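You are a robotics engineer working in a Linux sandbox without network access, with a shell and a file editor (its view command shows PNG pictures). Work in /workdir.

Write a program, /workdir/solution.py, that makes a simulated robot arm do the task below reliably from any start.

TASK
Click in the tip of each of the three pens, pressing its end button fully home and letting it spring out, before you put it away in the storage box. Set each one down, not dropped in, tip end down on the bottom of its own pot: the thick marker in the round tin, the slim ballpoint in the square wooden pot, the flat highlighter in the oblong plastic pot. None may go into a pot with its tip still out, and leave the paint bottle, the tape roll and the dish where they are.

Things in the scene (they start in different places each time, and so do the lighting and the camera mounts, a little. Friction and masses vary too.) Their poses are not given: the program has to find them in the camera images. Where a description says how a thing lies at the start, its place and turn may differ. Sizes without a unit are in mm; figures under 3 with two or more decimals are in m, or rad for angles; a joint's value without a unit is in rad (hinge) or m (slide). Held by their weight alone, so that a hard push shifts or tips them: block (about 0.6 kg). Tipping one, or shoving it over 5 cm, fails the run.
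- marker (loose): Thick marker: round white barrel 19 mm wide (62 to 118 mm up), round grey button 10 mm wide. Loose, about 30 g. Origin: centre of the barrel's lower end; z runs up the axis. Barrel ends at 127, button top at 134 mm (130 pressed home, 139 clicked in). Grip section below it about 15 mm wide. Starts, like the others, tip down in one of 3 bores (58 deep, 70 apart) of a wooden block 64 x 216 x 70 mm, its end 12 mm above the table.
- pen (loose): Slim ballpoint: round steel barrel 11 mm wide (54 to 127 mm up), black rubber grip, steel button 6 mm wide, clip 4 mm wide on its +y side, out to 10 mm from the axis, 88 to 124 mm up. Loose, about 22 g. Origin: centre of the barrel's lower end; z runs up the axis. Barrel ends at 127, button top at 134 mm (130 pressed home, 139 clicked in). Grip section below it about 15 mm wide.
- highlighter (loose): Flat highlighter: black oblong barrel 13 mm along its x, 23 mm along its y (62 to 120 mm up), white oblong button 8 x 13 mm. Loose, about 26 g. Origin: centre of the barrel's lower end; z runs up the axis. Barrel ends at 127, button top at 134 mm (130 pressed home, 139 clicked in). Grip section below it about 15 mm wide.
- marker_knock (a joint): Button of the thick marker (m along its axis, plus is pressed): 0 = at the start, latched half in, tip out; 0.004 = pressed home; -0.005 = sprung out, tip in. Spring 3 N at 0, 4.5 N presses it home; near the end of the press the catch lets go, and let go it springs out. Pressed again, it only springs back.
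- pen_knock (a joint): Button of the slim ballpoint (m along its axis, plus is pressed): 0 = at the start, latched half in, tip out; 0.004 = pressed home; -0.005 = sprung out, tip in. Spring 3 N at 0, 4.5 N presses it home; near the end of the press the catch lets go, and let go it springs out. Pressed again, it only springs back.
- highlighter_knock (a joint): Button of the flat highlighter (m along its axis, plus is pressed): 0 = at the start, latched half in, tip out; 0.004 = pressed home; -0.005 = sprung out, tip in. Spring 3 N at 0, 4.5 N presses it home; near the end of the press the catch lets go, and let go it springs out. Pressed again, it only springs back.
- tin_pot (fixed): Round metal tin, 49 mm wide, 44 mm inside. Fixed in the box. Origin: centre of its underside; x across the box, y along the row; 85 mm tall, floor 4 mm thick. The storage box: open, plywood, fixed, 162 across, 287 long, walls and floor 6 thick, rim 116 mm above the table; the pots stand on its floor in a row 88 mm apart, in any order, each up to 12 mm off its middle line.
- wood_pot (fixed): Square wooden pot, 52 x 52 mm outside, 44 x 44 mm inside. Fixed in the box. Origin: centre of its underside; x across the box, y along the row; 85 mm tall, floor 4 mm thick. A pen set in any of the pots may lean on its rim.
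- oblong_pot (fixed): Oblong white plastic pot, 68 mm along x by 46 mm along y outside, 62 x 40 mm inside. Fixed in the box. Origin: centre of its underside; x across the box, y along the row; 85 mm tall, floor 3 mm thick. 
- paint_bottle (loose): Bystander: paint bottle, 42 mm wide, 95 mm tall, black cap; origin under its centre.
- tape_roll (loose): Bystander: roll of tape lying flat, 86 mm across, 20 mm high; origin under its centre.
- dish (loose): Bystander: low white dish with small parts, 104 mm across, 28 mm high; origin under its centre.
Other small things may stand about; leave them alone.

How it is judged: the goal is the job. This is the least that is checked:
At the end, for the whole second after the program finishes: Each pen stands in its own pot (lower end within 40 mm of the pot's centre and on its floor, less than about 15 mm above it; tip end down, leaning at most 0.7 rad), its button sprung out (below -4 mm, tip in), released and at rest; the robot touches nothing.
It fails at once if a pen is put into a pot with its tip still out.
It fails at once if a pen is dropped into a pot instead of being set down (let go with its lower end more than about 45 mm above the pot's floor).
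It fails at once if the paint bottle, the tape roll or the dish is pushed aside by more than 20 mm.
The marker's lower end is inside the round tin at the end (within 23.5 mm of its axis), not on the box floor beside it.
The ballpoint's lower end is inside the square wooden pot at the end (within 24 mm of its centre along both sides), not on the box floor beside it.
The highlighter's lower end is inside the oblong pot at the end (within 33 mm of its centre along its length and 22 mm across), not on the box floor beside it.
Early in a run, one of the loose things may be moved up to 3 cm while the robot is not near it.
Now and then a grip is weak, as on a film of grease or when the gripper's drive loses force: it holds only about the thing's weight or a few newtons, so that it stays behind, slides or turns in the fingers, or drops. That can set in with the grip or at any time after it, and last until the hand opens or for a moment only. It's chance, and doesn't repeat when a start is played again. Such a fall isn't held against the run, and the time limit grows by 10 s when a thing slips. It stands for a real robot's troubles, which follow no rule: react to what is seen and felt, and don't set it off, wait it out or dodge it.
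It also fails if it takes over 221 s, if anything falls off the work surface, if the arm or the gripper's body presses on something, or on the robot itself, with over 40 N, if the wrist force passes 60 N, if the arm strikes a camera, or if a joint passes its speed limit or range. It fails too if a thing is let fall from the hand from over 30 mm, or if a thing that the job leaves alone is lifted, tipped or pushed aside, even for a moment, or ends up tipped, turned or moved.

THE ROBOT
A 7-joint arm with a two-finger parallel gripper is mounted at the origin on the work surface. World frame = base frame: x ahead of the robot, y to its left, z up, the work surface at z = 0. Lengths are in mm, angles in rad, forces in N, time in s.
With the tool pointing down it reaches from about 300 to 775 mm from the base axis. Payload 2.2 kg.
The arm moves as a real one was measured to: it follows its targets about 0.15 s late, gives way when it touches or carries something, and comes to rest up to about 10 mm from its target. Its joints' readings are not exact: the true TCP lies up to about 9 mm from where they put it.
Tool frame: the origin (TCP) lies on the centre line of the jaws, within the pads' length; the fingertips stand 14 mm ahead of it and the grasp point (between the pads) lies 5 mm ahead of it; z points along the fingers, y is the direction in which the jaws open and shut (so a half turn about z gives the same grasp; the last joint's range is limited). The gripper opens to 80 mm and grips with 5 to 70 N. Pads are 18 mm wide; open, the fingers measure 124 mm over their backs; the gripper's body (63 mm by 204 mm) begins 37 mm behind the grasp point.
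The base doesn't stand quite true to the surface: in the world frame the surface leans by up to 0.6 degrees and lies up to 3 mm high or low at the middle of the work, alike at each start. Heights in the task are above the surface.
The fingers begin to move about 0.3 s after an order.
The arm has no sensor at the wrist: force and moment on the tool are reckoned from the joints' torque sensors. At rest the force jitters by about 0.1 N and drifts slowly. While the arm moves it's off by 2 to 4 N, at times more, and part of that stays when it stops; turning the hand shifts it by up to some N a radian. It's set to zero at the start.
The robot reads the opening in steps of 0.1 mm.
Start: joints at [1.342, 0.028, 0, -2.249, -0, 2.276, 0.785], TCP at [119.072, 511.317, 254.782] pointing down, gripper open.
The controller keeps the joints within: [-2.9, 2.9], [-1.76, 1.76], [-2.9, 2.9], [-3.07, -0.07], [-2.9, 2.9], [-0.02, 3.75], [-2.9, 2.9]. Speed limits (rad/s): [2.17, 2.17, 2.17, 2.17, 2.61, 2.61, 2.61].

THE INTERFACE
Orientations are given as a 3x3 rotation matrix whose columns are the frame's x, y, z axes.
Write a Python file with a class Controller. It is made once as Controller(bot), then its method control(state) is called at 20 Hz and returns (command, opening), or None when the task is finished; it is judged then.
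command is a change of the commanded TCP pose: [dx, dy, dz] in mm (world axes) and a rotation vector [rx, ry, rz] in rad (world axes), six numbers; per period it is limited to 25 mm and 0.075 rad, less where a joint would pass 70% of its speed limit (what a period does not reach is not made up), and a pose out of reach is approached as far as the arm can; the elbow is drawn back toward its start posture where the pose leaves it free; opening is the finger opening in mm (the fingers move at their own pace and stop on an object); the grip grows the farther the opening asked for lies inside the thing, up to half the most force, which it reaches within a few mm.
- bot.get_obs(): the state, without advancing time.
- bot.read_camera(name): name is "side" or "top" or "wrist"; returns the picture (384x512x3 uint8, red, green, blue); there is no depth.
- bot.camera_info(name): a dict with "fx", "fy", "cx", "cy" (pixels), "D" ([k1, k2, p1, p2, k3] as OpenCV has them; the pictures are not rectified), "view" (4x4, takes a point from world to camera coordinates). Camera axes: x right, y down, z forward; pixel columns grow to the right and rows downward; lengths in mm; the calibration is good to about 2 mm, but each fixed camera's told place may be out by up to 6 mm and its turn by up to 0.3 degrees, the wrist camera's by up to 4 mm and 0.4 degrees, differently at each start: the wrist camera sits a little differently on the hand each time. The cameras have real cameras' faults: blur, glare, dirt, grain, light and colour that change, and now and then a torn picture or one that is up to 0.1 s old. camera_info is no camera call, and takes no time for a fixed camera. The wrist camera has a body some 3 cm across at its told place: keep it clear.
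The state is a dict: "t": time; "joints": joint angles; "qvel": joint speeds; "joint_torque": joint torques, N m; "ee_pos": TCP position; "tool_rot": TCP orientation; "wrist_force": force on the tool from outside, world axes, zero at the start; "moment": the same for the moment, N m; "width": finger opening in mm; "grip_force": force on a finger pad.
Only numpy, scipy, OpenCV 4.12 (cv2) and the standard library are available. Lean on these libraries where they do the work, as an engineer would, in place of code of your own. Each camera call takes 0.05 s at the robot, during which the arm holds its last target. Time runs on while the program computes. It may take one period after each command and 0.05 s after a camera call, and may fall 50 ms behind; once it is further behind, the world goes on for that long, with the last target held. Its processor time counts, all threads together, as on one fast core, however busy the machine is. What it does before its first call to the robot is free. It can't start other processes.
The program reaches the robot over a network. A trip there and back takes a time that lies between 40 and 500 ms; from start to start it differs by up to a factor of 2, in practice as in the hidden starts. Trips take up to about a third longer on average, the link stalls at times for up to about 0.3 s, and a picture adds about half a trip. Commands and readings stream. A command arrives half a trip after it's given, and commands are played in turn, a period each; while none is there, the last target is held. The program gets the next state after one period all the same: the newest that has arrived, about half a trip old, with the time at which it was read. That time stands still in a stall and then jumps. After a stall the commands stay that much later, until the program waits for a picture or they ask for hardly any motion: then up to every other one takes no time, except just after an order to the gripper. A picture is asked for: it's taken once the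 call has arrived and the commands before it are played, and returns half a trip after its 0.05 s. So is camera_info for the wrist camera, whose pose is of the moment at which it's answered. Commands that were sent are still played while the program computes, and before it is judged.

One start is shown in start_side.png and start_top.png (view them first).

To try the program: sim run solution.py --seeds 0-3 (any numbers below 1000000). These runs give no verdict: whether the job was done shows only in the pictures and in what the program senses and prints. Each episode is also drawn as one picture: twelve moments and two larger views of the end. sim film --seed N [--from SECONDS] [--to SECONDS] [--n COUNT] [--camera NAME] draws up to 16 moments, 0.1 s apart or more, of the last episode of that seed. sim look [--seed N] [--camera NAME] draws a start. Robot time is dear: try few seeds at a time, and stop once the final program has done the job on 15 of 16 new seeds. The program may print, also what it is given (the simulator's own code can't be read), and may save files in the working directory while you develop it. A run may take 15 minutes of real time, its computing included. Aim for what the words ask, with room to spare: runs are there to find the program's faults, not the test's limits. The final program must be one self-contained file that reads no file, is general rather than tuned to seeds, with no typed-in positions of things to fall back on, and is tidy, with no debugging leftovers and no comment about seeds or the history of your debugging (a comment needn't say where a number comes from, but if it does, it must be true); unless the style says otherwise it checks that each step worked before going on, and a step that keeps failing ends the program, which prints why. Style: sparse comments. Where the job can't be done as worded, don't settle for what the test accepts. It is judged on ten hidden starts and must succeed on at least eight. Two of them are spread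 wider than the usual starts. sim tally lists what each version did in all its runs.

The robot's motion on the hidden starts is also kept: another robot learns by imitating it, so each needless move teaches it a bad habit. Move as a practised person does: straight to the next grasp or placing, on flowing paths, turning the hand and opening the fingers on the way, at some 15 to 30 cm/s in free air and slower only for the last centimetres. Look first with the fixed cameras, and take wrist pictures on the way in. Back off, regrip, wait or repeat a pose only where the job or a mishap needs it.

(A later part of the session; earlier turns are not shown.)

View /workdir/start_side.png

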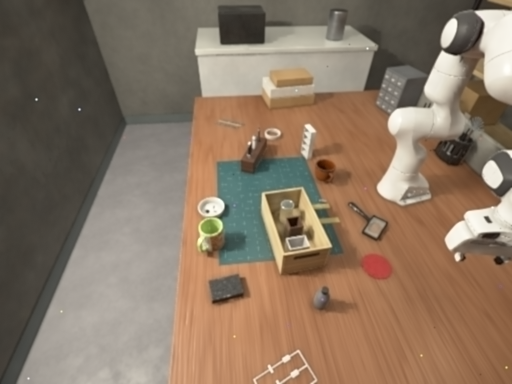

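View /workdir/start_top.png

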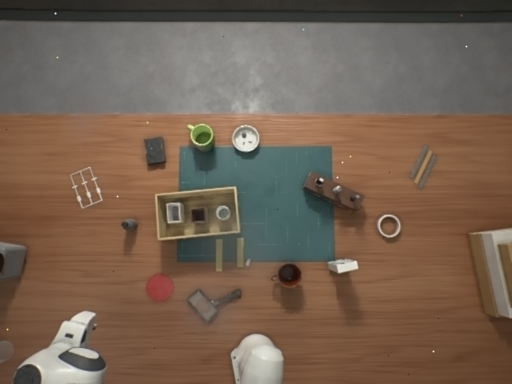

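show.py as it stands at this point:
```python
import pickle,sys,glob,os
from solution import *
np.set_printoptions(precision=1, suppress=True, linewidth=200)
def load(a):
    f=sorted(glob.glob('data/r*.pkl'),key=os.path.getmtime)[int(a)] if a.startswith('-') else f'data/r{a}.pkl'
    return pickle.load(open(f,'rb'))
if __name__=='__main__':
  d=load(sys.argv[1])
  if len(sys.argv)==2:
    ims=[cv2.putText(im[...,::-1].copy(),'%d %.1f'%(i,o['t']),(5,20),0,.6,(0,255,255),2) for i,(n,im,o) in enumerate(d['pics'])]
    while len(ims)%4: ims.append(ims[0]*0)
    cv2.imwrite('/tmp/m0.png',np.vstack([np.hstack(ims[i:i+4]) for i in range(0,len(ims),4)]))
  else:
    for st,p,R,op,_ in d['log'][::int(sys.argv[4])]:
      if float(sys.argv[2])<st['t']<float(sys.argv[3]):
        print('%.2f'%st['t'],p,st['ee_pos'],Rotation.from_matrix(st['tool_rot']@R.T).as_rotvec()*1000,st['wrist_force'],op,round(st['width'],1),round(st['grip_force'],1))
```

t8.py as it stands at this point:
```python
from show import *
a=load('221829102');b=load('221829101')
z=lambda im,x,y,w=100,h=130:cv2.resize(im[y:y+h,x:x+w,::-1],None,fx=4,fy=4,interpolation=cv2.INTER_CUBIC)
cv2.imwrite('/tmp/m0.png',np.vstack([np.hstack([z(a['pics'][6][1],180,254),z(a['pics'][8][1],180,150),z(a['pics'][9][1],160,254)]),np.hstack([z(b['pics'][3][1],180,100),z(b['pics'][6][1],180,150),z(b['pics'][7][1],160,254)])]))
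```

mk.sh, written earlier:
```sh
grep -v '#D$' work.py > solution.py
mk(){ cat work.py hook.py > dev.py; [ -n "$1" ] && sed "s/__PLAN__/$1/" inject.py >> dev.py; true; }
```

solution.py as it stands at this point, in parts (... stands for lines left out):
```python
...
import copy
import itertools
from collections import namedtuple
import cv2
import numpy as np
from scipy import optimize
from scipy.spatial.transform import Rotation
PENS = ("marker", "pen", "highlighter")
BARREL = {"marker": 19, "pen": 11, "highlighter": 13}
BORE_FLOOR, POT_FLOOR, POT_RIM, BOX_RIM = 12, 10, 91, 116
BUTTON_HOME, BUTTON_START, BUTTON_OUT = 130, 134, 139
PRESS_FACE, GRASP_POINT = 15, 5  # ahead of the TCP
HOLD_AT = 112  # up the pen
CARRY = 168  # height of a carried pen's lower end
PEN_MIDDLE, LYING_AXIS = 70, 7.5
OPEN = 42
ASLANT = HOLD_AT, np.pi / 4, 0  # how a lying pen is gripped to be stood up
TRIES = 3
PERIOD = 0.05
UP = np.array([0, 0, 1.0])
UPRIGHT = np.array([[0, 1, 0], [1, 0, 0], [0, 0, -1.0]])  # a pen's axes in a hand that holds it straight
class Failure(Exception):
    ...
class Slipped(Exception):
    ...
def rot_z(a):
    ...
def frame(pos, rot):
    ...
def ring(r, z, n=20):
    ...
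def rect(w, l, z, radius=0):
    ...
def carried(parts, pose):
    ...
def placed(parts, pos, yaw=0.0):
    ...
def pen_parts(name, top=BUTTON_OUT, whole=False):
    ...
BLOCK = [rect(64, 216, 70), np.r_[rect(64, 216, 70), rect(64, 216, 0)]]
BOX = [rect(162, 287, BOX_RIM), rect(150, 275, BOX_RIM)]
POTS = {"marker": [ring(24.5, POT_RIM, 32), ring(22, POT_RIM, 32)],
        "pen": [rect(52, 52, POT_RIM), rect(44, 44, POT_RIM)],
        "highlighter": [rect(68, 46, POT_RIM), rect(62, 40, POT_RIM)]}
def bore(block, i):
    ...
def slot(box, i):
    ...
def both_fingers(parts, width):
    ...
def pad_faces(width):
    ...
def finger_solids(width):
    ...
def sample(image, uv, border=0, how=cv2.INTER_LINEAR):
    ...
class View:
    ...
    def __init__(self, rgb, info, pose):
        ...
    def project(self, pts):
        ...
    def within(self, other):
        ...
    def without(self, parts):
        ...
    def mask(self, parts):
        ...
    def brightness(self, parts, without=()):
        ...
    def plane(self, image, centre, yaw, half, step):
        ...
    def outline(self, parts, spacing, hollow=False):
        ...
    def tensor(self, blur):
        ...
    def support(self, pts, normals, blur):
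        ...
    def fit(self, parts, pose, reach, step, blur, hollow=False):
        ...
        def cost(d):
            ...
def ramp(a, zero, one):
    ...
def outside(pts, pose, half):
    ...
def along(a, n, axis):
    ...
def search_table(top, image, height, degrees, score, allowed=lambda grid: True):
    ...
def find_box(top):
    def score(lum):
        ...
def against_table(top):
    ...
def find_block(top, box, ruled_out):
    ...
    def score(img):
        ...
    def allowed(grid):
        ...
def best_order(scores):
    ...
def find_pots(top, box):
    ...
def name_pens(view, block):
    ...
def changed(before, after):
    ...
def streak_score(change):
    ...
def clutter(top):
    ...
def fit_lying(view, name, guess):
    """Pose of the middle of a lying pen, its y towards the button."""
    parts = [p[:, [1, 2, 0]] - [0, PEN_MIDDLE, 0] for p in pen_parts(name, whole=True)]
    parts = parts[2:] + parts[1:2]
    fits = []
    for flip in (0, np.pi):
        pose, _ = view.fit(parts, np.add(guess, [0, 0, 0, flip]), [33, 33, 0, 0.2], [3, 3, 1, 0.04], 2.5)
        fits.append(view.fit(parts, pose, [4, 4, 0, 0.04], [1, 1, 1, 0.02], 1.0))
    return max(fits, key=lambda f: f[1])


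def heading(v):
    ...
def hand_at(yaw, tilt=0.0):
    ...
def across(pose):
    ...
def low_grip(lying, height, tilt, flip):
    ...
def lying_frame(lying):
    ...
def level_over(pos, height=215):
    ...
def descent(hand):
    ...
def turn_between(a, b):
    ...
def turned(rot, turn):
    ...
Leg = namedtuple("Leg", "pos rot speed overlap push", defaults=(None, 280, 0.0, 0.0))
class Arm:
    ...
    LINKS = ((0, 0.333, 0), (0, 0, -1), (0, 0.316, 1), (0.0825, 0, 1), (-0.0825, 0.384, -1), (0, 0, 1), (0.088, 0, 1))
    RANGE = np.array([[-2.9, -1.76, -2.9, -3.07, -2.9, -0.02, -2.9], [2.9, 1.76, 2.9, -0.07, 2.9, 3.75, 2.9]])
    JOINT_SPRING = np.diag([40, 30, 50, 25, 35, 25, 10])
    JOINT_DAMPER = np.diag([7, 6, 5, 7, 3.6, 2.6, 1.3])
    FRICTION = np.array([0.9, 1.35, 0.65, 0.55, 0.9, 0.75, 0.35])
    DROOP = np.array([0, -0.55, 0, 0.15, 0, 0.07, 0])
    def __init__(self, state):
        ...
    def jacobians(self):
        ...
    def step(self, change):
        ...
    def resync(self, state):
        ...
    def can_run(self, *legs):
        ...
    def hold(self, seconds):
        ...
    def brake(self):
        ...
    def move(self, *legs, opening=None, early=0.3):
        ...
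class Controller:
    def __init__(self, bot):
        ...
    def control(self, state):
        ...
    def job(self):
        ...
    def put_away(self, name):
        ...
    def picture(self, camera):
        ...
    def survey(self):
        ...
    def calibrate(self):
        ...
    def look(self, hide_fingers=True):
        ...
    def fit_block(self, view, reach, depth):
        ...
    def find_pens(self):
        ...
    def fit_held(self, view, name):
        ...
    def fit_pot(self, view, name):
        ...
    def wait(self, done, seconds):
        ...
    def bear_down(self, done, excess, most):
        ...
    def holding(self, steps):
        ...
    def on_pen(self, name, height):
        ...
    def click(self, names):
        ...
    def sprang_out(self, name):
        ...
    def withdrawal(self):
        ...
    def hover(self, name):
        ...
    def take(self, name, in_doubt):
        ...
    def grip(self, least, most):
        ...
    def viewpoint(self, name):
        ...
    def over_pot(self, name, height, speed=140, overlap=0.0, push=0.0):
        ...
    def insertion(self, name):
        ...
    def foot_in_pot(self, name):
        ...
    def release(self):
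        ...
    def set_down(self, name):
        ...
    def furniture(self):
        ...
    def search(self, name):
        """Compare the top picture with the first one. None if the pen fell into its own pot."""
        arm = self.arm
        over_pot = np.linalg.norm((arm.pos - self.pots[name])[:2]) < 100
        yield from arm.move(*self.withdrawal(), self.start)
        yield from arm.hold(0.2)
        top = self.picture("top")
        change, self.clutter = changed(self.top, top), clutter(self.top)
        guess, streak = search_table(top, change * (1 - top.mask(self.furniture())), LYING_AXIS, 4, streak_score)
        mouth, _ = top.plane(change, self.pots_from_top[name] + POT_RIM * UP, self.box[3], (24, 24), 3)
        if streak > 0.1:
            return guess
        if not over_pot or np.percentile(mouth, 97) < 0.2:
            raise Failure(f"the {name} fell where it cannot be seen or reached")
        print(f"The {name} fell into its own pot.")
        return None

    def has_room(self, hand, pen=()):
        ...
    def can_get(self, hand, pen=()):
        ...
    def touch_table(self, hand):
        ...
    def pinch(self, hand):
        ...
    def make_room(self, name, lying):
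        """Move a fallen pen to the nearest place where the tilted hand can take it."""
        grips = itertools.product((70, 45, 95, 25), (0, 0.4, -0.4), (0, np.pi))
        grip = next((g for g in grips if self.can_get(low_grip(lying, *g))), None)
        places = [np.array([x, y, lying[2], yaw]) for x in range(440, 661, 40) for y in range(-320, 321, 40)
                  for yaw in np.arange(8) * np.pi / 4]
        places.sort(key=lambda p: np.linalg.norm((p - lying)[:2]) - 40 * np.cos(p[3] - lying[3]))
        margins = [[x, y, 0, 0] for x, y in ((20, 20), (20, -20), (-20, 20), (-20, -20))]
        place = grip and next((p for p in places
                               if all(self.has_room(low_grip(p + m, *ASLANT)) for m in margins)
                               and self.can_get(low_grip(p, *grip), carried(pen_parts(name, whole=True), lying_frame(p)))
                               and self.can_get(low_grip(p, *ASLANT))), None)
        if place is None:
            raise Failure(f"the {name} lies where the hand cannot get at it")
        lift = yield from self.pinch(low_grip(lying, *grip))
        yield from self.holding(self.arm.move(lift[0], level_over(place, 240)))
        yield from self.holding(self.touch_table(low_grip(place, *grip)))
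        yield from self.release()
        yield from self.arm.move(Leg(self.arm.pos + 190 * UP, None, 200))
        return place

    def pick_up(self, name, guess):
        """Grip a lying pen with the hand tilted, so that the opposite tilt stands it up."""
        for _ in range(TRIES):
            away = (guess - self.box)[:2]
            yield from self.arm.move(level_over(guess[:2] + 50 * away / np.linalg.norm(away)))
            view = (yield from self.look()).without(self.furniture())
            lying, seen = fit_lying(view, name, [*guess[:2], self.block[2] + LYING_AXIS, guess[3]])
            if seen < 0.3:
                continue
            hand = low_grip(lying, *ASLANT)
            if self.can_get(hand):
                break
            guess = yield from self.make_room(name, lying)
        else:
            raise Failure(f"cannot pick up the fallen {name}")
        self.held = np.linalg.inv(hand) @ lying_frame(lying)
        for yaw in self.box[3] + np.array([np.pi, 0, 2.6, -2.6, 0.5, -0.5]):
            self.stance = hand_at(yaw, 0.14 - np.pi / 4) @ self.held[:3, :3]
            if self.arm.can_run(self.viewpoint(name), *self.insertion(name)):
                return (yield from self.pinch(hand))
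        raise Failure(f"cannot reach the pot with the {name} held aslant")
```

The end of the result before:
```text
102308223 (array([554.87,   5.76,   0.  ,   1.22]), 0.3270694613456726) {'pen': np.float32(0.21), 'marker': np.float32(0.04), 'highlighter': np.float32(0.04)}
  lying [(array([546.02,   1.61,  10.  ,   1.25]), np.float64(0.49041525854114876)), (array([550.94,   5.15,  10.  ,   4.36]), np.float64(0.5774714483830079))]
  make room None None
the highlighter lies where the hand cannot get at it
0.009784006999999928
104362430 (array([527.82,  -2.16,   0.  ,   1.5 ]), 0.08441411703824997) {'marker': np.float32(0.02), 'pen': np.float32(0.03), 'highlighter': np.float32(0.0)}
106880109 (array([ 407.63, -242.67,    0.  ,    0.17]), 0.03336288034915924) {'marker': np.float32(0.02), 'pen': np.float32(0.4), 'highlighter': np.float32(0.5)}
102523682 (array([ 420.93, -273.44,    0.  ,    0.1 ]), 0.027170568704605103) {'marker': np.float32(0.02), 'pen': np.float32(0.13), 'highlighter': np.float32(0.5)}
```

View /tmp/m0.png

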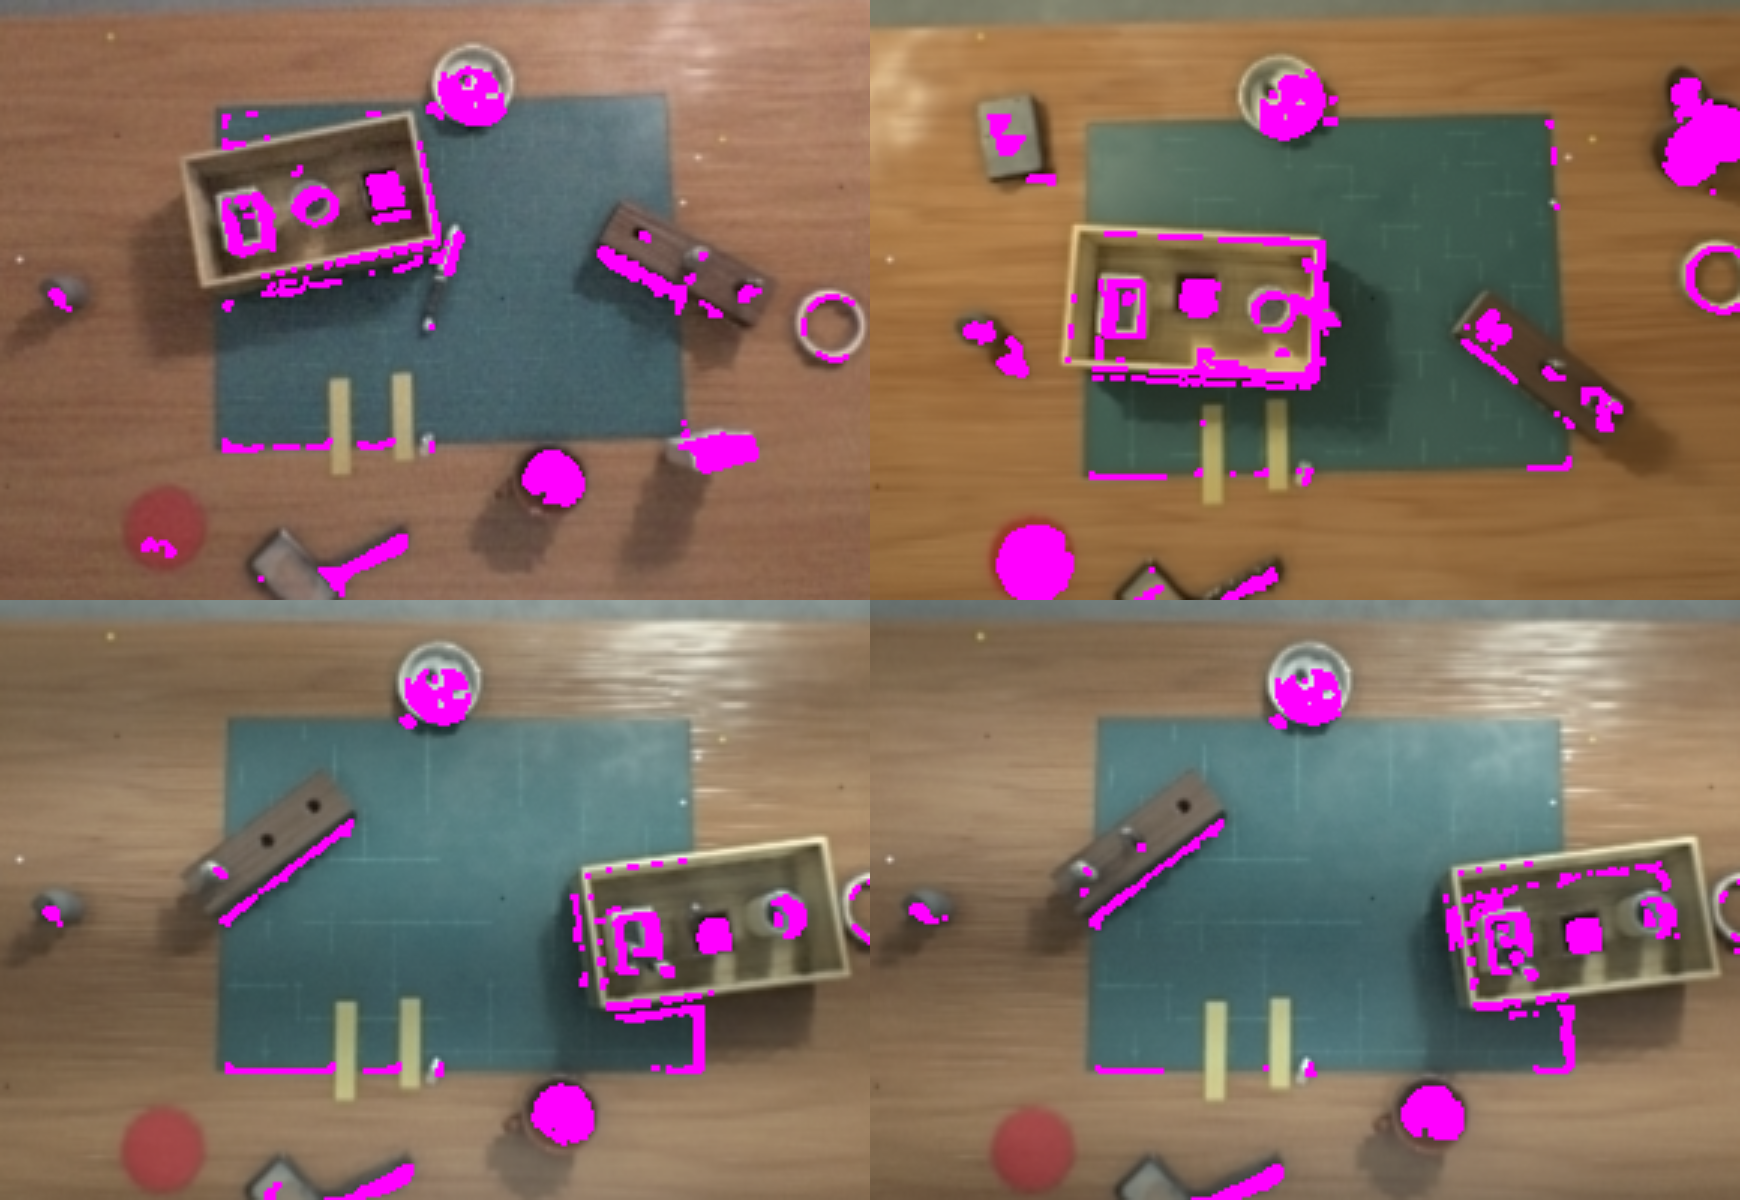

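```bash
cd /workdir; python3 - <<'E'
s=open('work.py').read()
def rep(a,b):
    global s
    assert s.count(a)==1,a
    s=s.replace(a,b)
rep("        change, self.clutter = changed(self.top, top), clutter(self.top)\n","        change = changed(self.top, top)\n")
rep('''        if streak > 0.1:
''','''        if streak > 0.1:
            self.clutter = clutter(top) * (1 - top.mask(placed([rect(40, 190, LYING_AXIS)], guess[:3], guess[3])))
''')
rep("(70, 45, 95, 25), (0, 0.4, -0.4)","(70, 45, 95, 25, 115), (0, 0.4, -0.4, 0.75)")
rep("    return max(fits, key=lambda f: f[1])","    pose, seen = max(fits, key=lambda f: f[1])\n    return pose, seen, abs(fits[0][1] - fits[1][1])")
rep('its y towards the button."""','its y towards the button; the evidence; its lead over the reverse."""')
rep("lying, seen = fit_lying","lying, seen, lead = fit_lying")
rep("            if self.can_get(hand):\n","            if lead > 0.05 and self.can_get(hand):\n")
rep("np.percentile(mouth, 97) < 0.2:","np.percentile(mouth, 97) < 0.25:")
open('work.py','w').write(s)
E
. ./mk.sh;  mk "{1:('away',12),2:('away',12),3:('away',12)}"; sim run dev.py --seeds 71,81 | grep -v "^ *look\|  block\|  pen \|  grip"
```

```text
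seed 71: stopped at 221.01 s: out of time (221.01 s, 5.93 s of it while the program computed)
  peaks (forces smoothed over 0.04 s; joint_speed as a share of its limit): {'wrist_N': 13.73, 'joint_speed': 0.71}
  printed:
    data/r101650559.pkl
    survey [541.09 273.97   0.    -0.17] 0.16 ['highlighter', 'pen', 'marker'] 0.74
    calibrate [-2.35 -0.75 -1.3   0.  ] 0.7 lag 0.65
    ('marker', 'pen', 'highlighter') 0.56
      click marker [-2.07  2.57 -3.87] max 3.5 1.4:1.7 2.7:1.6 3.8:1.5 6.3:1.2 8.4:1.0 11.1:0.0 12.9:0.0
      click pen [-2.88  3.07 -4.17] max 4.3 1.7:1.7 4.0:1.5 5.7:0.0 7.9:0.0 9.0:0.0 11.1:0.0
      click highlighter [-1.55  3.48 -3.97] max 4.1 1.6:1.7 3.4:1.5 5.6:1.3 8.8:1.0 11.2:0.0
    INJECT ('away', 12) [ 469.89 -212.9   272.67]
    The highlighter slipped.
      at 26.0833 [496.56  -6.88 287.46] 1.296 0.0
      search [546.68  -4.54   0.     0.59] 0.33 0.009655437
      lying [(array([543.15,   8.3 ,   9.99,   0.5 ]), np.float64(0.594380637761855)), (array([550.54,  -3.75,   9.99,   3.64]), np.float64(0.3537401447904291))]
      make room (70, 0, 0) [560.     0.     9.99   3.14]
      lying [(array([557.27,   6.67,   9.99,   3.14]), np.float64(0.6838949416712804)), (array([557.33,   7.53,   9.99,   6.27]), np.float64(0.35726643933673596))]
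      held 0.25 [ 1.82  1.02  0.   -0.2 ] 0.33 22.2 35
      pot [ 8.56 -9.39  2.87 -0.  ] 0.66 [0.4 2.6 0. ] 0.6
      seat 72.3 [6.58 0.27 0.25] 4.2 6.473201674651739
    Pressing the pen again.
      click pen [-1.33 -0.62 -2.38] max 5.1 2.3:1.6 3.9:1.5 6.6:1.2 9.3:0.9 12.0:0.0
    INJECT ('away', 12) [ 477.46 -283.49  271.49]
    The pen slipped.
      at 86.4333 [505.14 -82.62 286.21] 1.584 0.0
      search [523.42 -85.42   0.    -0.17] 0.36 0.060766146
      lying [(array([ 528.61, -100.61,    8.65,   -0.15]), np.float64(0.6270979959260613)), (array([ 525.72, -103.31,    8.65,    2.99]), np.float64(0.4933407245829516))]
      make room (70, 0, 3.141592653589793) [520.   -80.     8.65   4.71]
      lying [(array([523.29, -85.77,   8.65,   4.72]), np.float64(0.6160254263278658)), (array([523.12, -85.73,   8.65,   7.82]), np.float64(0.5491585166904331))]
      held 0.21 [ -3.3  -21.14   0.    -0.18] 0.3 13.5 35
      pot [ 1.45  0.06  2.87 -0.  ] 0.67 [-0.39  0.55  0.  ] 0.65
      seat 132.9 [ 6.15  0.37 -0.66] 4.5 3.719796920483133
    INJECT ('away', 12) [ 485.37 -352.89  272.09]
    The marker slipped.
      at 142.3917 [ 511.45 -158.26  287.2 ] 1.584 0.0
      search [ 513.52 -141.55    0.     -0.17] 0.23 0.016597139
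      lying [(array([ 525.5 , -159.49,    9.21,   -0.11]), np.float64(0.6931623707371082)), (array([ 525.81, -165.64,    9.21,    3.06]), np.float64(0.4400423409978703))]
      make room (70, -0.4, 3.141592653589793) [ 560.   -160.      9.21    4.71]
      lying [(array([ 565.44, -164.46,    9.21,    4.71]), np.float64(0.7327565426691461)), (array([ 556.73, -165.3 ,    9.21,    7.9 ]), np.float64(0.41684679116270235))]
      make room (70, 0, 0) [ 560.   -160.      9.21    4.71]
      lying [(array([ 559.1 , -164.69,    9.21,    4.75]), np.float64(0.7480408940575193)), (array([ 558.27, -163.49,    9.21,    7.89]), np.float64(0.49901774671923665))]
      held 0.14 [ -0.97 -19.25   0.    -0.29] 0.29 18.4 34
      pot [ 0.39  2.98  0.94 -0.01] 0.77 [-0.69  1.8   0.  ] 0.64
seed 81: stopped at 231.01 s: out of time (231.01 s, 5.42 s of it while the program computed)
  peaks (forces smoothed over 0.04 s; joint_speed as a share of its limit): {'wrist_N': 10.81, 'joint_speed': 0.68}
  printed:
    data/r104982623.pkl
    survey [ 460.49 -314.12    0.     -0.26] 0.18 ['highlighter', 'pen', 'marker'] 0.49
    calibrate [ 0.24  0.96 -3.47  0.  ] 0.67 lag 0.77
    ('pen', 'marker', 'highlighter') 0.42
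      click highlighter [-0.2  -0.61 -0.98] max 3.4 1.6:1.7 3.1:1.5 5.2:1.3 7.1:1.1 8.7:1.0 10.5:0.0 12.1:0.0
      click marker [-1.27 -0.66 -1.09] max 3.6 1.1:1.7 2.2:1.6 3.8:1.4 5.3:1.2 7.2:1.0 10.0:0.0 12.0:0.0
      click pen [-1.83 -0.45 -2.83] max 3.6 2.0:1.7 4.1:1.4 5.5:1.3 7.8:1.1 10.3:0.0 12.6:0.0
    INJECT ('away', 12) [501.9  155.23 275.75]
    The pen slipped.
      at 24.6167 [479.67 -51.36 287.91] 1.1520000000000001 0.0
      search [488.97 -26.31   0.    -0.1 ] 0.41 0.055718157
      lying [(array([507.12, -24.92,  13.16,  -0.08]), np.float64(0.5733194459605213)), (array([499.8 , -28.72,  13.16,   3.06]), np.float64(0.6294174138069951))]
      make room (70, 0, 0) [480.   -40.    13.16   4.71]
      lying [(array([476.92, -38.92,  13.16,   4.74]), np.float64(0.7224582699620841)), (array([483.97, -38.41,  13.16,   7.8 ]), np.float64(0.46652934536869917))]
      held 0.45 [-2.91 -2.14  0.    0.11] 0.46 9.5 35
      pot [  4.6  -10.13   0.64   0.01] 0.76 [-1.08  1.15  0.  ] 0.71
      seat 78.0 [ 4.34 -2.99  3.05] 3.8 7.680887235412205
    INJECT ('away', 12) [499.96 227.12 275.36]
    The marker slipped.
      at 87.825 [498.16  27.39 288.08] 1.8719999999999999 0.0
      search [494.86  42.17   0.    -0.24] 0.33 0.007993493
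      lying [(array([501.43,  43.46,  12.73,  -0.18]), np.float64(0.5242686847473481)), (array([499.57,  39.58,  12.73,   3.02]), np.float64(0.674227087249447))]
      make room (70, 0, 3.141592653589793) [520.    40.    12.73   3.14]
      lying [(array([518.63,  38.32,  12.73,   3.13]), np.float64(0.6632273294310561)), (array([528.47,  54.59,  12.73,   6.3 ]), np.float64(0.38493538514270864))]
      held 0.13 [  0.27 -13.33   0.     0.12] 0.2 17.3 35
      pot [ 0.97 -0.95  2.16 -0.  ] 0.78 [ 1.11 -0.82  0.  ] 0.73
      seat 142.3 [ 4.52 -3.34  1.09] 4.0 5.080786411694794
    INJECT ('away', 12) [496.28 296.98 275.74]
    The highlighter slipped.
      at 152.475 [479.96  96.45 289.82] 1.8719999999999999 0.0
      search [431.45  99.77   0.     0.03] 0.36 0.01685746
      lying [(array([441.44, 115.03,  13.01,  -0.05]), np.float64(0.41035274962249707)), (array([436.18,  93.5 ,  13.01,   3.09]), np.float64(0.467455025971027))]
      make room (70, 0, 3.141592653589793) [520.    40.    13.01   3.14]
      lying [(array([518.54,  36.4 ,  13.01,   3.12]), np.float64(0.4840487786836273)), (array([524.48,  51.85,  13.01,   6.25]), np.float64(0.46933062716797325))]
      make room (70, 0, 0) [560.    40.    13.01   3.14]
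      lying [(array([569.48,  39.51,  13.01,   3.09]), np.float64(0.4620858455198248)), (array([564.48,  60.95,  13.01,   6.24]), np.float64(0.40409544811753195))]
      held 0.0 [ 1.87 -9.84  0.    0.2 ] 0.11 12.8 34
      pot [-1.94  1.4  -4.63  0.  ] 0.74 [-2.31  0.13  0.  ] 0.88
      seat 228.6 [ 2.36 -4.52  7.27] 3.6 7.9501568849488295
    All three pens are clicked in and put away.
seed 71 drawn, picture: /workdir/pics/film_21_71.png
seed 81 drawn, picture: /workdir/pics/film_21_81.png
2 run
```

```bash
cd /workdir; python3 show.py 101650559 11.5 15 1 | awk '$NF>0'; cat > t8.py <<'E'
from show import *
a=load('101650559'); P=[(im,o) for n,im,o in a['pics'] if n=='wrist' and 74<o['t']<84]
z=lambda im,x,y,w=100,h=130:cv2.resize(im[y:y+h,x:x+w,::-1],None,fx=5,fy=5,interpolation=cv2.INTER_CUBIC)
cv2.imwrite('/tmp/m0.png',np.hstack([z(im,170,150) for im,o in P])); print([o['t'] for im,o in P])
E
python3 t8.py
```

View /tmp/m0.png

```text
11.51 [ 483.6 -365.1  182.1] [ 482.7 -365.5  159.2] [ 5.   5.7 -3.1] [-0.6 -0.7  2.4] 0 0.4 1.6
11.54 [ 483.2 -362.3  182.3] [ 482.9 -365.4  160.2] [ 4.9  4.9 -3. ] [-0.2  0.2  2.3] 0 0.4 1.5
11.61 [ 482.8 -358.5  182.3] [ 483.  -365.3  162.7] [ 5.   3.5 -2.8] [ 1.3 -0.2  1.5] 0 0.4 1.2
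11.66 [ 482.1 -353.5  182.3] [ 483.2 -365.3  164.9] [ 4.8  2.2 -2.7] [ 0.8 -0.1  1.2] 0 0.4 1.0
13.25 [ 475.3 -298.6  161.3] [ 473.1 -296.1  161.1] [ 0.   7.7 -4.8] [ 1.6 -0.1  2.3] 0 0.4 0.2
13.31 [ 475.3 -298.6  161.3] [ 473.5 -296.5  159.6] [-1.1  6.6 -4.9] [ 0.7 -0.3  4.5] 0 0.4 1.7
13.36 [ 475.3 -298.6  161.3] [ 473.8 -296.8  159.5] [-2.1  5.  -5. ] [1.2 0.2 4. ] 0 0.4 1.6
13.41 [ 475.3 -298.6  161.3] [ 474.  -297.   159.6] [-2.9  3.8 -5.1] [ 1.7 -0.3  4.5] 0 0.4 1.6
13.46 [ 475.3 -298.6  161.3] [ 474.  -297.   159.6] [-3.   3.6 -5.1] [1.5 0.1 4.6] 0 0.4 1.6
13.49 [ 475.3 -298.6  161.3] [ 474.  -297.   159.6] [-3.1  3.6 -5.2] [1.5 0.1 4.4] 0 0.4 1.6
13.55 [ 475.3 -298.6  161.3] [ 474.  -297.   159.6] [-3.   3.6 -5.1] [1.5 0.1 4.5] 0 0.4 1.6
13.61 [ 475.3 -298.6  161.3] [ 474.  -297.   159.6] [-2.9  3.5 -5.1] [1.6 0.3 4.8] 0 0.4 1.6
13.67 [ 475.3 -298.6  161.3] [ 474.1 -296.9  159.6] [-2.8  3.4 -5.1] [1.6 0.3 4.5] 0 0.4 1.6
13.71 [ 475.3 -298.6  161.3] [ 474.1 -296.9  159.6] [-2.6  3.3 -5.1] [1.2 0.3 4.4] 0 0.4 1.6
13.74 [ 475.3 -298.6  161.3] [ 474.1 -296.9  159.6] [-2.5  3.3 -5.1] [1.4 0.5 4.6] 0 0.4 1.6
13.81 [ 475.3 -298.6  161.3] [ 474.1 -296.9  159.6] [-2.3  3.1 -5.1] [1.2 0.5 4.5] 0 0.4 1.6
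13.86 [ 475.3 -298.6  161.3] [ 474.1 -296.9  159.6] [-2.1  3.1 -5.2] [1.1 0.5 4.7] 0 0.4 1.6
13.90 [ 475.3 -298.6  161.3] [ 474.1 -296.9  159.6] [-2.   3.  -5.2] [1.3 0.4 4.7] 0 0.4 1.6
13.93 [ 475.3 -298.6  161.3] [ 474.1 -296.9  159.6] [-1.9  3.  -5.2] [1.3 0.5 4.7] 0 0.4 1.6
14.01 [ 475.3 -298.6  161.3] [ 474.1 -296.8  159.6] [-1.6  2.8 -5.3] [1.7 0.2 4.8] 0 0.4 1.6
14.06 [ 475.3 -298.6  161.3] [ 474.1 -296.8  159.5] [-1.4  2.8 -5.3] [1.8 0.1 4.5] 0 0.4 1.6
14.11 [ 475.3 -298.6  161.3] [ 474.  -296.7  159.4] [-1.1  2.8 -5.3] [1.5 0.2 4.5] 0 0.4 1.7
14.15 [ 475.3 -298.6  161.3] [ 474.  -296.7  159.4] [-0.9  2.9 -5.3] [1.5 0.4 4.3] 0 0.4 1.7
14.20 [ 475.3 -298.6  161.3] [ 474.  -296.7  159.3] [-0.7  3.  -5.4] [1.2 0.4 4.5] 0 0.4 1.6
14.25 [ 475.3 -298.6  161.3] [ 473.9 -296.6  159.2] [-0.4  3.1 -5.4] [0.9 0.6 4.9] 0 0.4 1.9
14.31 [ 475.3 -298.6  161.3] [ 473.9 -296.6  159.1] [-0.2  3.1 -5.4] [0.9 0.7 5.1] 0 0.4 1.9
14.36 [ 475.3 -298.6  161.3] [ 473.9 -296.5  159.1] [ 0.   3.1 -5.4] [0.8 0.7 5.3] 0 0.4 2.0
14.41 [ 475.3 -298.6  161.3] [ 473.8 -296.5  159. ] [ 0.2  3.1 -5.4] [0.9 0.9 5.7] 0 0.4 2.1
14.46 [ 475.3 -298.6  161.3] [ 473.8 -296.5  159. ] [ 0.4  3.1 -5.5] [0.9 1.2 5.8] 0 0.4 2.1
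14.50 [ 475.3 -298.6  161.3] [ 473.8 -296.4  158.9] [ 0.5  3.1 -5.5] [0.9 0.9 6. ] 0 0.4 2.2
14.55 [ 475.3 -298.6  161.3] [ 473.8 -296.4  158.9] [ 0.7  3.1 -5.5] [1.1 1.2 6.1] 0 0.4 2.2
14.59 [ 475.3 -298.6  161.3] [ 473.7 -296.4  158.9] [ 0.8  3.1 -5.5] [1.  1.1 6.3] 0 0.4 2.3
14.64 [ 475.3 -298.6  161.3] [ 473.7 -296.4  158.9] [ 0.9  3.1 -5.4] [1.1 1.2 6.5] 0 0.4 2.4
14.71 [ 475.3 -298.6  161.3] [ 473.7 -296.3  158.8] [ 1.   3.2 -5.3] [1.  1.3 6.8] 0 0.4 2.5
14.73 [ 475.3 -298.6  161.3] [ 473.6 -296.3  158.8] [ 1.1  3.3 -5.2] [1.3 1.3 6.8] 0 0.4 2.5
14.81 [ 475.3 -298.6  161.3] [ 473.6 -296.3  158.7] [ 1.2  3.4 -5.1] [1.3 1.3 7.2] 0 0.4 2.6
14.85 [ 475.3 -298.6  161.3] [ 473.6 -296.3  158.7] [ 1.2  3.4 -5. ] [1.1 1.6 7.2] 0 0.4 2.7
14.90 [ 475.3 -298.6  161.3] [ 473.5 -296.3  158.7] [ 1.3  3.4 -4.9] [1.  1.5 7.2] 0 0.4 2.7
14.96 [ 475.3 -298.6  161.3] [ 473.5 -296.3  158.6] [ 1.3  3.5 -4.8] [0.9 1.5 7.3] 0 0.4 2.8
[77.1, 81.9]
```

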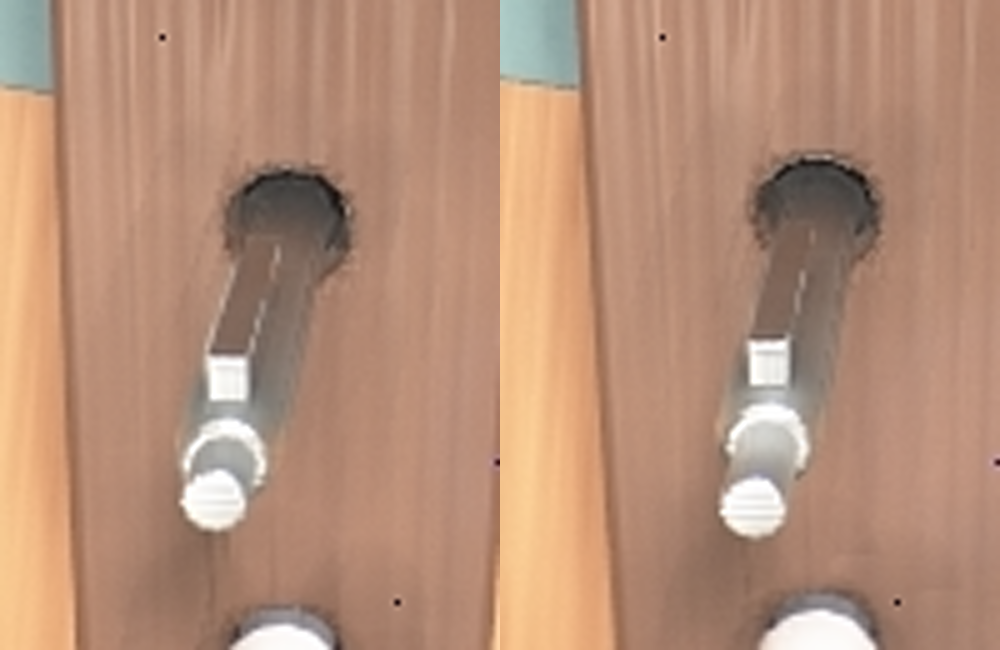

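```bash
cd /workdir; cat > t18.py <<'E'
from show import *
np.set_printoptions(precision=1)
for f in sorted(glob.glob('data/r1*.pkl'),key=os.path.getmtime):
    d=pickle.load(open(f,'rb')); A=np.array([[l[0]['t'],*l[0]['ee_pos'],l[0]['grip_force'],l[0]['width'],*l[0]['wrist_force'],*(l[0]['ee_pos']-l[1])] for l in d['log']])
    on=(A[:,4]>0.05)&(A[:,5]<1); idx=np.flatnonzero(on)
    for g in np.split(idx,np.flatnonzero(np.diff(idx)>6)+1):
        if len(g)<8: continue
        a=A[g]; k=a[:,3].argmin(); lo=a[k,3]; up=a[k:]
        at=lambda F:(a[np.argmax(a[:,4]>F),3]-lo) if (a[:,4]>F).any() else np.nan
        print(f[6:10],'%.0f'%a[0,0],'first %.1f..%.1f'%(a[0,3]-lo,A[g[0]-1,3]-lo),'at2.3 %.1f at2.7 %.1f max %.1f'%(at(2.3),at(2.7),a[:,4].max()),'up %.1f'%(up[:,3].max()-lo),'slide',a[k,1:3]-a[0,1:3],'Flat',a[k,6:8]-A[g[0]-6:g[0],6:8].mean(0),'dur %.1f'%(a[k,0]-a[0,0]),'<<<' if up[:,3].max()-lo<5.3 else '')
E
python3 t18.py; python3 show.py 101650559 14.9 16.6 1
```

```text
1121 6 first 3.3..5.9 at2.3 1.9 at2.7 1.7 max 3.5 up 8.0 slide [-0.5 -1. ] Flat [ 0.  -0.9] dur 1.0 
1121 9 first 3.7..7.2 at2.3 2.0 at2.7 2.0 max 3.7 up 7.3 slide [0.5 0.4] Flat [0.2 0.6] dur 1.5 
1121 12 first 2.9..4.8 at2.3 1.9 at2.7 1.7 max 3.7 up 7.3 slide [-0.5  0.7] Flat [ 0.9 -0. ] dur 1.6 
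1123 7 first 4.1..7.0 at2.3 2.6 at2.7 2.6 max 3.3 up 7.2 slide [-0.2 -0.5] Flat [ 0.3 -0.3] dur 1.3 
1123 10 first 3.0..5.1 at2.3 3.0 at2.7 1.6 max 3.9 up 8.9 slide [-0.9 -0.2] Flat [ 1.8 -0.7] dur 1.7 
1123 14 first 3.4..5.7 at2.3 2.4 at2.7 2.2 max 4.1 up 9.2 slide [-0.7 -0.2] Flat [ 0.1 -0.7] dur 1.7 
1109 8 first 3.2..8.6 at2.3 1.1 at2.7 1.0 max 3.1 up 8.1 slide [ 1.  -0.2] Flat [-0.2 -1.8] dur 1.2 
1109 11 first 4.9..7.1 at2.3 2.1 at2.7 1.8 max 4.7 up 6.8 slide [-0.8  0. ] Flat [1.3 0.5] dur 1.9 
1109 15 first 4.7..7.0 at2.3 2.5 at2.7 1.7 max 3.5 up 7.9 slide [-0.7  0. ] Flat [0.3 0.1] dur 1.6 
1109 44 first 5.2..6.0 at2.3 1.0 at2.7 0.8 max 3.8 up 7.3 slide [-1.1  0.3] Flat [-1.5 -1.1] dur 2.1 
1081 9 first 3.5..6.5 at2.3 1.7 at2.7 1.7 max 3.8 up 7.2 slide [ 1.2 -0.4] Flat [ 0.3 -2.2] dur 0.6 
1081 12 first 2.9..5.7 at2.3 1.4 at2.7 1.4 max 4.1 up 7.9 slide [0.5 0.5] Flat [ 0.6 -0.6] dur 1.9 
1081 15 first 4.5..6.9 at2.3 1.9 at2.7 1.7 max 3.8 up 4.5 slide [ 0.4 -0. ] Flat [ 0.6 -0.1] dur 1.4 <<<
1081 20 first 4.4..5.7 at2.3 0.2 at2.7 0.2 max 4.1 up 8.2 slide [-1.  -0.2] Flat [0.2 0.1] dur 2.8 
1025 7 first 4.9..8.1 at2.3 2.6 at2.7 1.3 max 3.6 up 8.5 slide [-0.7  0.2] Flat [0.6 0.8] dur 1.6 
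1025 10 first 3.5..5.0 at2.3 1.7 at2.7 1.5 max 4.2 up 9.0 slide [-1.4 -0.6] Flat [-0.1 -0.7] dur 1.3 
1025 14 first 4.8..8.3 at2.3 2.9 at2.7 1.3 max 4.7 up 8.7 slide [-1.3 -0.4] Flat [ 0.2 -1. ] dur 1.3 
1124 7 first 2.5..4.7 at2.3 1.5 at2.7 1.4 max 3.1 up 6.2 slide [-0.2  0.3] Flat [-0.1  0.7] dur 1.3 
1124 10 first 3.0..5.6 at2.3 3.0 at2.7 1.4 max 3.6 up 8.5 slide [-1.3 -0.6] Flat [ 0.1 -0.5] dur 1.6 
1124 14 first 3.0..5.1 at2.3 3.0 at2.7 0.5 max 4.0 up 8.0 slide [-1.5 -0.5] Flat [ 0.9 -0.8] dur 1.8 
1068 7 first 2.2..4.5 at2.3 2.2 at2.7 1.3 max 3.1 up 8.0 slide [-0.3  0.3] Flat [0.  0.7] dur 1.3 
1068 10 first 2.0..4.9 at2.3 2.0 at2.7 1.3 max 3.6 up 8.4 slide [-0.7 -0.3] Flat [ 0.5 -0.2] dur 1.3 
1068 13 first 2.9..5.4 at2.3 2.5 at2.7 0.9 max 4.0 up 6.3 slide [-1.2 -0.4] Flat [ 0.6 -1. ] dur 1.7 
1135 7 first 2.6..5.0 at2.3 1.2 at2.7 1.0 max 3.3 up 6.1 slide [0.2 0.4] Flat [ 0.3 -0.1] dur 1.6 
1135 10 first 2.9..5.2 at2.3 1.9 at2.7 1.7 max 3.6 up 8.7 slide [-0.5 -0.1] Flat [ 0.7 -0. ] dur 1.7 
1135 14 first 2.8..5.4 at2.3 1.5 at2.7 1.3 max 4.0 up 7.0 slide [-1.  -0.5] Flat [ 0. -0.] dur 1.7 
1118 9 first 1.8..4.9 at2.3 0.1 at2.7 0.0 max 2.9 up 2.0 slide [ 0. -2.] Flat [-0.7  0.6] dur 0.2 <<<
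1118 12 first 4.6..7.4 at2.3 1.9 at2.7 1.0 max 4.2 up 8.5 slide [-0.9  1. ] Flat [-0.8  0.1] dur 3.2 
1118 17 first 4.1..5.5 at2.3 2.0 at2.7 1.8 max 4.2 up 6.5 slide [-0.4  0.3] Flat [1.  0.2] dur 2.4 
1118 53 first 3.3..5.5 at2.3 1.6 at2.7 1.5 max 3.2 up 8.8 slide [-0.2 -0.1] Flat [ 0.5 -0.3] dur 1.7 
1007 8 first 3.0..5.3 at2.3 2.2 at2.7 2.2 max 4.1 up 9.0 slide [ 0.9 -0.7] Flat [-0.9  0.4] dur 0.5 
1007 11 first 2.9..6.7 at2.3 2.9 at2.7 2.9 max 4.0 up 7.5 slide [-0.5 -0. ] Flat [ 0.7 -0.9] dur 1.5 
1007 14 first 4.6..7.7 at2.3 2.4 at2.7 2.4 max 4.5 up 8.4 slide [ 0.8 -0.4] Flat [ 0.6 -0.6] dur 1.1 
1043 9 first 1.8..6.3 at2.3 1.8 at2.7 1.6 max 2.9 up 8.7 slide [-0.1  0.1] Flat [-0.8 -0.2] dur 0.6 
1043 12 first 4.9..7.3 at2.3 2.8 at2.7 2.8 max 3.5 up 9.6 slide [-0.1  0.4] Flat [-0.4 -0.8] dur 1.4 
1043 16 first 4.2..6.7 at2.3 2.2 at2.7 2.2 max 4.2 up 7.5 slide [-0.1  0.1] Flat [ 1.5 -0.1] dur 1.3 
1023 9 first 4.8..6.9 at2.3 2.7 at2.7 1.2 max 3.5 up 7.0 slide [-1.  1.] Flat [-0.1 -1.2] dur 3.0 
1023 15 first 3.5..4.9 at2.3 2.2 at2.7 2.0 max 3.5 up 5.8 slide [-1.5  0.4] Flat [1.2 0.5] dur 2.7 
1023 19 first 3.2..6.3 at2.3 2.4 at2.7 1.2 max 4.6 up 8.2 slide [-1.2  0.6] Flat [ 0.8 -0.2] dur 2.4 
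1049 8 first 3.5..5.8 at2.3 2.5 at2.7 1.5 max 3.4 up 8.7 slide [-0.2 -0.8] Flat [-0.9  0.3] dur 1.5 
1049 11 first 4.0..5.7 at2.3 1.4 at2.7 1.3 max 3.6 up 7.2 slide [-0.   0.5] Flat [ 0.3 -1.5] dur 2.3 
1049 16 first 3.3..5.0 at2.3 2.3 at2.7 1.7 max 3.6 up 7.8 slide [-0.8 -0.2] Flat [0.2 0.3] dur 2.6 
1016 9 first 4.5..6.8 at2.3 2.2 at2.7 1.6 max 3.5 up 8.4 slide [-0.9  0.8] Flat [ 0.6 -1.1] dur 2.3 
1016 13 first 4.9..8.5 at2.3 2.7 at2.7 2.5 max 4.3 up 4.0 slide [-0.8  0.6] Flat [-0.1 -0.2] dur 2.1 <<<
1016 18 first 4.5..6.7 at2.3 2.4 at2.7 1.4 max 4.1 up 8.8 slide [-0.2  0.2] Flat [0.5 0.9] dur 2.4 
1016 79 first 3.6..6.2 at2.3 1.8 at2.7 1.7 max 5.1 up 9.3 slide [-0.5 -0.2] Flat [-0.1  0.4] dur 1.5 
14.96 [ 475.3 -298.6  161.3] [ 473.5 -296.3  158.6] [ 1.3  3.5 -4.8] [0.9 1.5 7.3] 0 0.4 2.8
15.00 [ 475.3 -298.6  161.4] [ 473.5 -296.2  158.6] [ 1.4  3.6 -4.7] [0.8 1.2 7.4] 0 0.4 2.9
15.05 [ 475.3 -298.6  161.7] [ 473.5 -296.2  158.6] [ 1.4  3.6 -4.6] [1.  1.3 7.6] 0 0.4 3.0
15.10 [ 475.3 -298.6  162.1] [ 473.4 -296.2  158.5] [ 1.5  3.7 -4.5] [1.  1.2 7.8] 0 0.4 3.0
15.15 [ 475.3 -298.6  162.8] [ 473.4 -296.2  158.5] [ 1.6  3.8 -4.4] [1.1 1.1 5.2] 0 0.4 1.7
15.21 [ 475.3 -298.6  163.6] [ 473.1 -296.   158. ] [ 2.1  4.5 -4.3] [0.7 1.5 6.7] 0 0.4 2.8
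15.25 [ 475.3 -298.6  164.5] [ 473.  -295.9  157.7] [ 2.5  5.2 -4.2] [0.9 1.3 4.8] 0 0.4 1.8
15.31 [ 475.3 -298.6  165.4] [ 472.6 -295.7  156.8] [ 3.4  6.6 -4.1] [1.3 0.3 5. ] 0 0.4 1.9
15.36 [ 475.3 -298.6  166.3] [ 472.4 -295.5  156.2] [ 4.   7.6 -3.9] [0.9 0.3 8.6] 0 0.4 4.3
15.42 [ 475.3 -298.6  167.2] [ 472.4 -295.6  156.2] [ 3.7  7.3 -3.8] [1.  0.4 7.2] 0 0.4 3.7
15.47 [ 475.3 -298.6  168.3] [ 472.4 -295.6  156.2] [ 3.7  7.3 -3.8] [1.  0.3 7.2] 0 0.4 3.6
15.48 [ 475.3 -298.6  169.8] [ 472.4 -295.6  156.2] [ 3.7  7.2 -3.7] [1.  0.4 7.1] 0 0.4 3.6
15.53 [ 475.3 -298.6  171.6] [ 472.4 -295.6  156.2] [ 3.7  7.3 -3.6] [0.9 0.5 7.1] 0 0.4 3.6
15.57 [ 475.3 -298.6  173.8] [ 472.4 -295.6  156.2] [ 3.7  7.2 -3.6] [1.  0.5 7.1] 0 0.4 3.5
15.65 [ 475.3 -298.6  176.2] [ 472.4 -295.6  156.2] [ 3.9  7.2 -3.6] [1.  0.7 7.2] 0 0.4 3.6
15.70 [ 475.3 -298.6  178.5] [ 472.5 -295.6  156.3] [ 3.8  6.9 -3.5] [0.6 0.5 5.7] 0 0.4 3.0
15.75 [ 475.2 -298.3  180.2] [ 472.7 -295.6  156.5] [ 3.7  6.5 -3.4] [0.4 0.4 3. ] 0 0.4 1.9
15.78 [ 475.1 -297.4  181.4] [ 472.8 -295.6  156.8] [ 3.6  5.9 -3.3] [0.8 0.1 2.8] 0 0.4 1.8
15.83 [ 474.9 -295.6  182.1] [ 473.  -295.6  157.8] [ 3.2  4.8 -3.1] [ 1.2 -0.3  3.5] 0 0.4 1.7
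15.90 [ 474.5 -292.9  182.3] [ 473.1 -295.4  160.1] [ 3.2  3.9 -2.9] [0.6 0.5 2.6] 0 0.4 1.5
15.94 [ 474.1 -289.   182.3] [ 473.1 -295.3  161.8] [ 3.2  3.4 -2.9] [ 0.3 -0.2 -0.7] 0 0.4 0.0
16.01 [ 473.4 -284.1  182.3] [ 473.  -295.1  164. ] [ 3.6  3.4 -2.8] [-0.2 -0.5 -0.9] 0 0.4 0.0
16.04 [ 472.7 -278.1  182.3] [ 473.  -295.1  165.2] [ 3.6  2.9 -2.9] [ 0.4 -0.4 -1.4] 0 0.4 0.0
16.09 [ 471.8 -271.3  182.3] [ 473.2 -295.2  167.2] [ 3.1  1.6 -2.9] [ 0.4 -0.5 -0.9] 0 0.4 0.0
16.16 [ 470.9 -263.9  182.3] [ 473.6 -295.4  171. ] [ 2.4 -0.4 -2.9] [ 0.7  0.5 -0.7] 0 0.4 0.0
16.20 [ 470.  -256.5  182.3] [ 474.  -295.6  173.8] [ 2.  -1.6 -3. ] [ 1.2  0.9 -1.2] 0 0.4 0.0
16.25 [ 469.1 -249.7  182.3] [ 474.4 -295.8  177.5] [ 1.9 -2.6 -2.9] [ 0.8 -0.3 -1. ] 0 0.4 0.0
16.32 [ 468.4 -243.7  182.3] [ 474.8 -295.9  181.8] [ 2.1 -3.  -2.8] [0.7 0.9 0.2] 0 0.4 0.0
16.37 [ 467.8 -238.8  182.3] [ 474.8 -295.4  183.8] [ 2.9 -2.5 -2.6] [ 1.1  1.  -0. ] 0 0.4 0.0
16.41 [ 467.3 -234.9  182.3] [ 474.7 -294.5  184.6] [ 4.  -1.2 -2.3] [ 1.4 -1.  -0.2] 0 0.4 0.0
16.46 [ 466.9 -232.1  182.3] [ 474.5 -292.2  184.5] [ 5.2  0.2 -2.2] [ 2.8 -1.3  0.6] 0 0.4 0.0
16.50 [ 466.7 -230.4  182.1] [ 474.  -289.1  183.8] [ 6.7  2.6 -1.9] [ 0.5 -1.2  0.7] 0 0.4 0.0
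16.55 [ 466.6 -229.5  181.6] [ 473.  -284.1  182.8] [ 8.4  6.5 -1.6] [ 0.4 -1.9  0.7] 0 0.4 0.0
```

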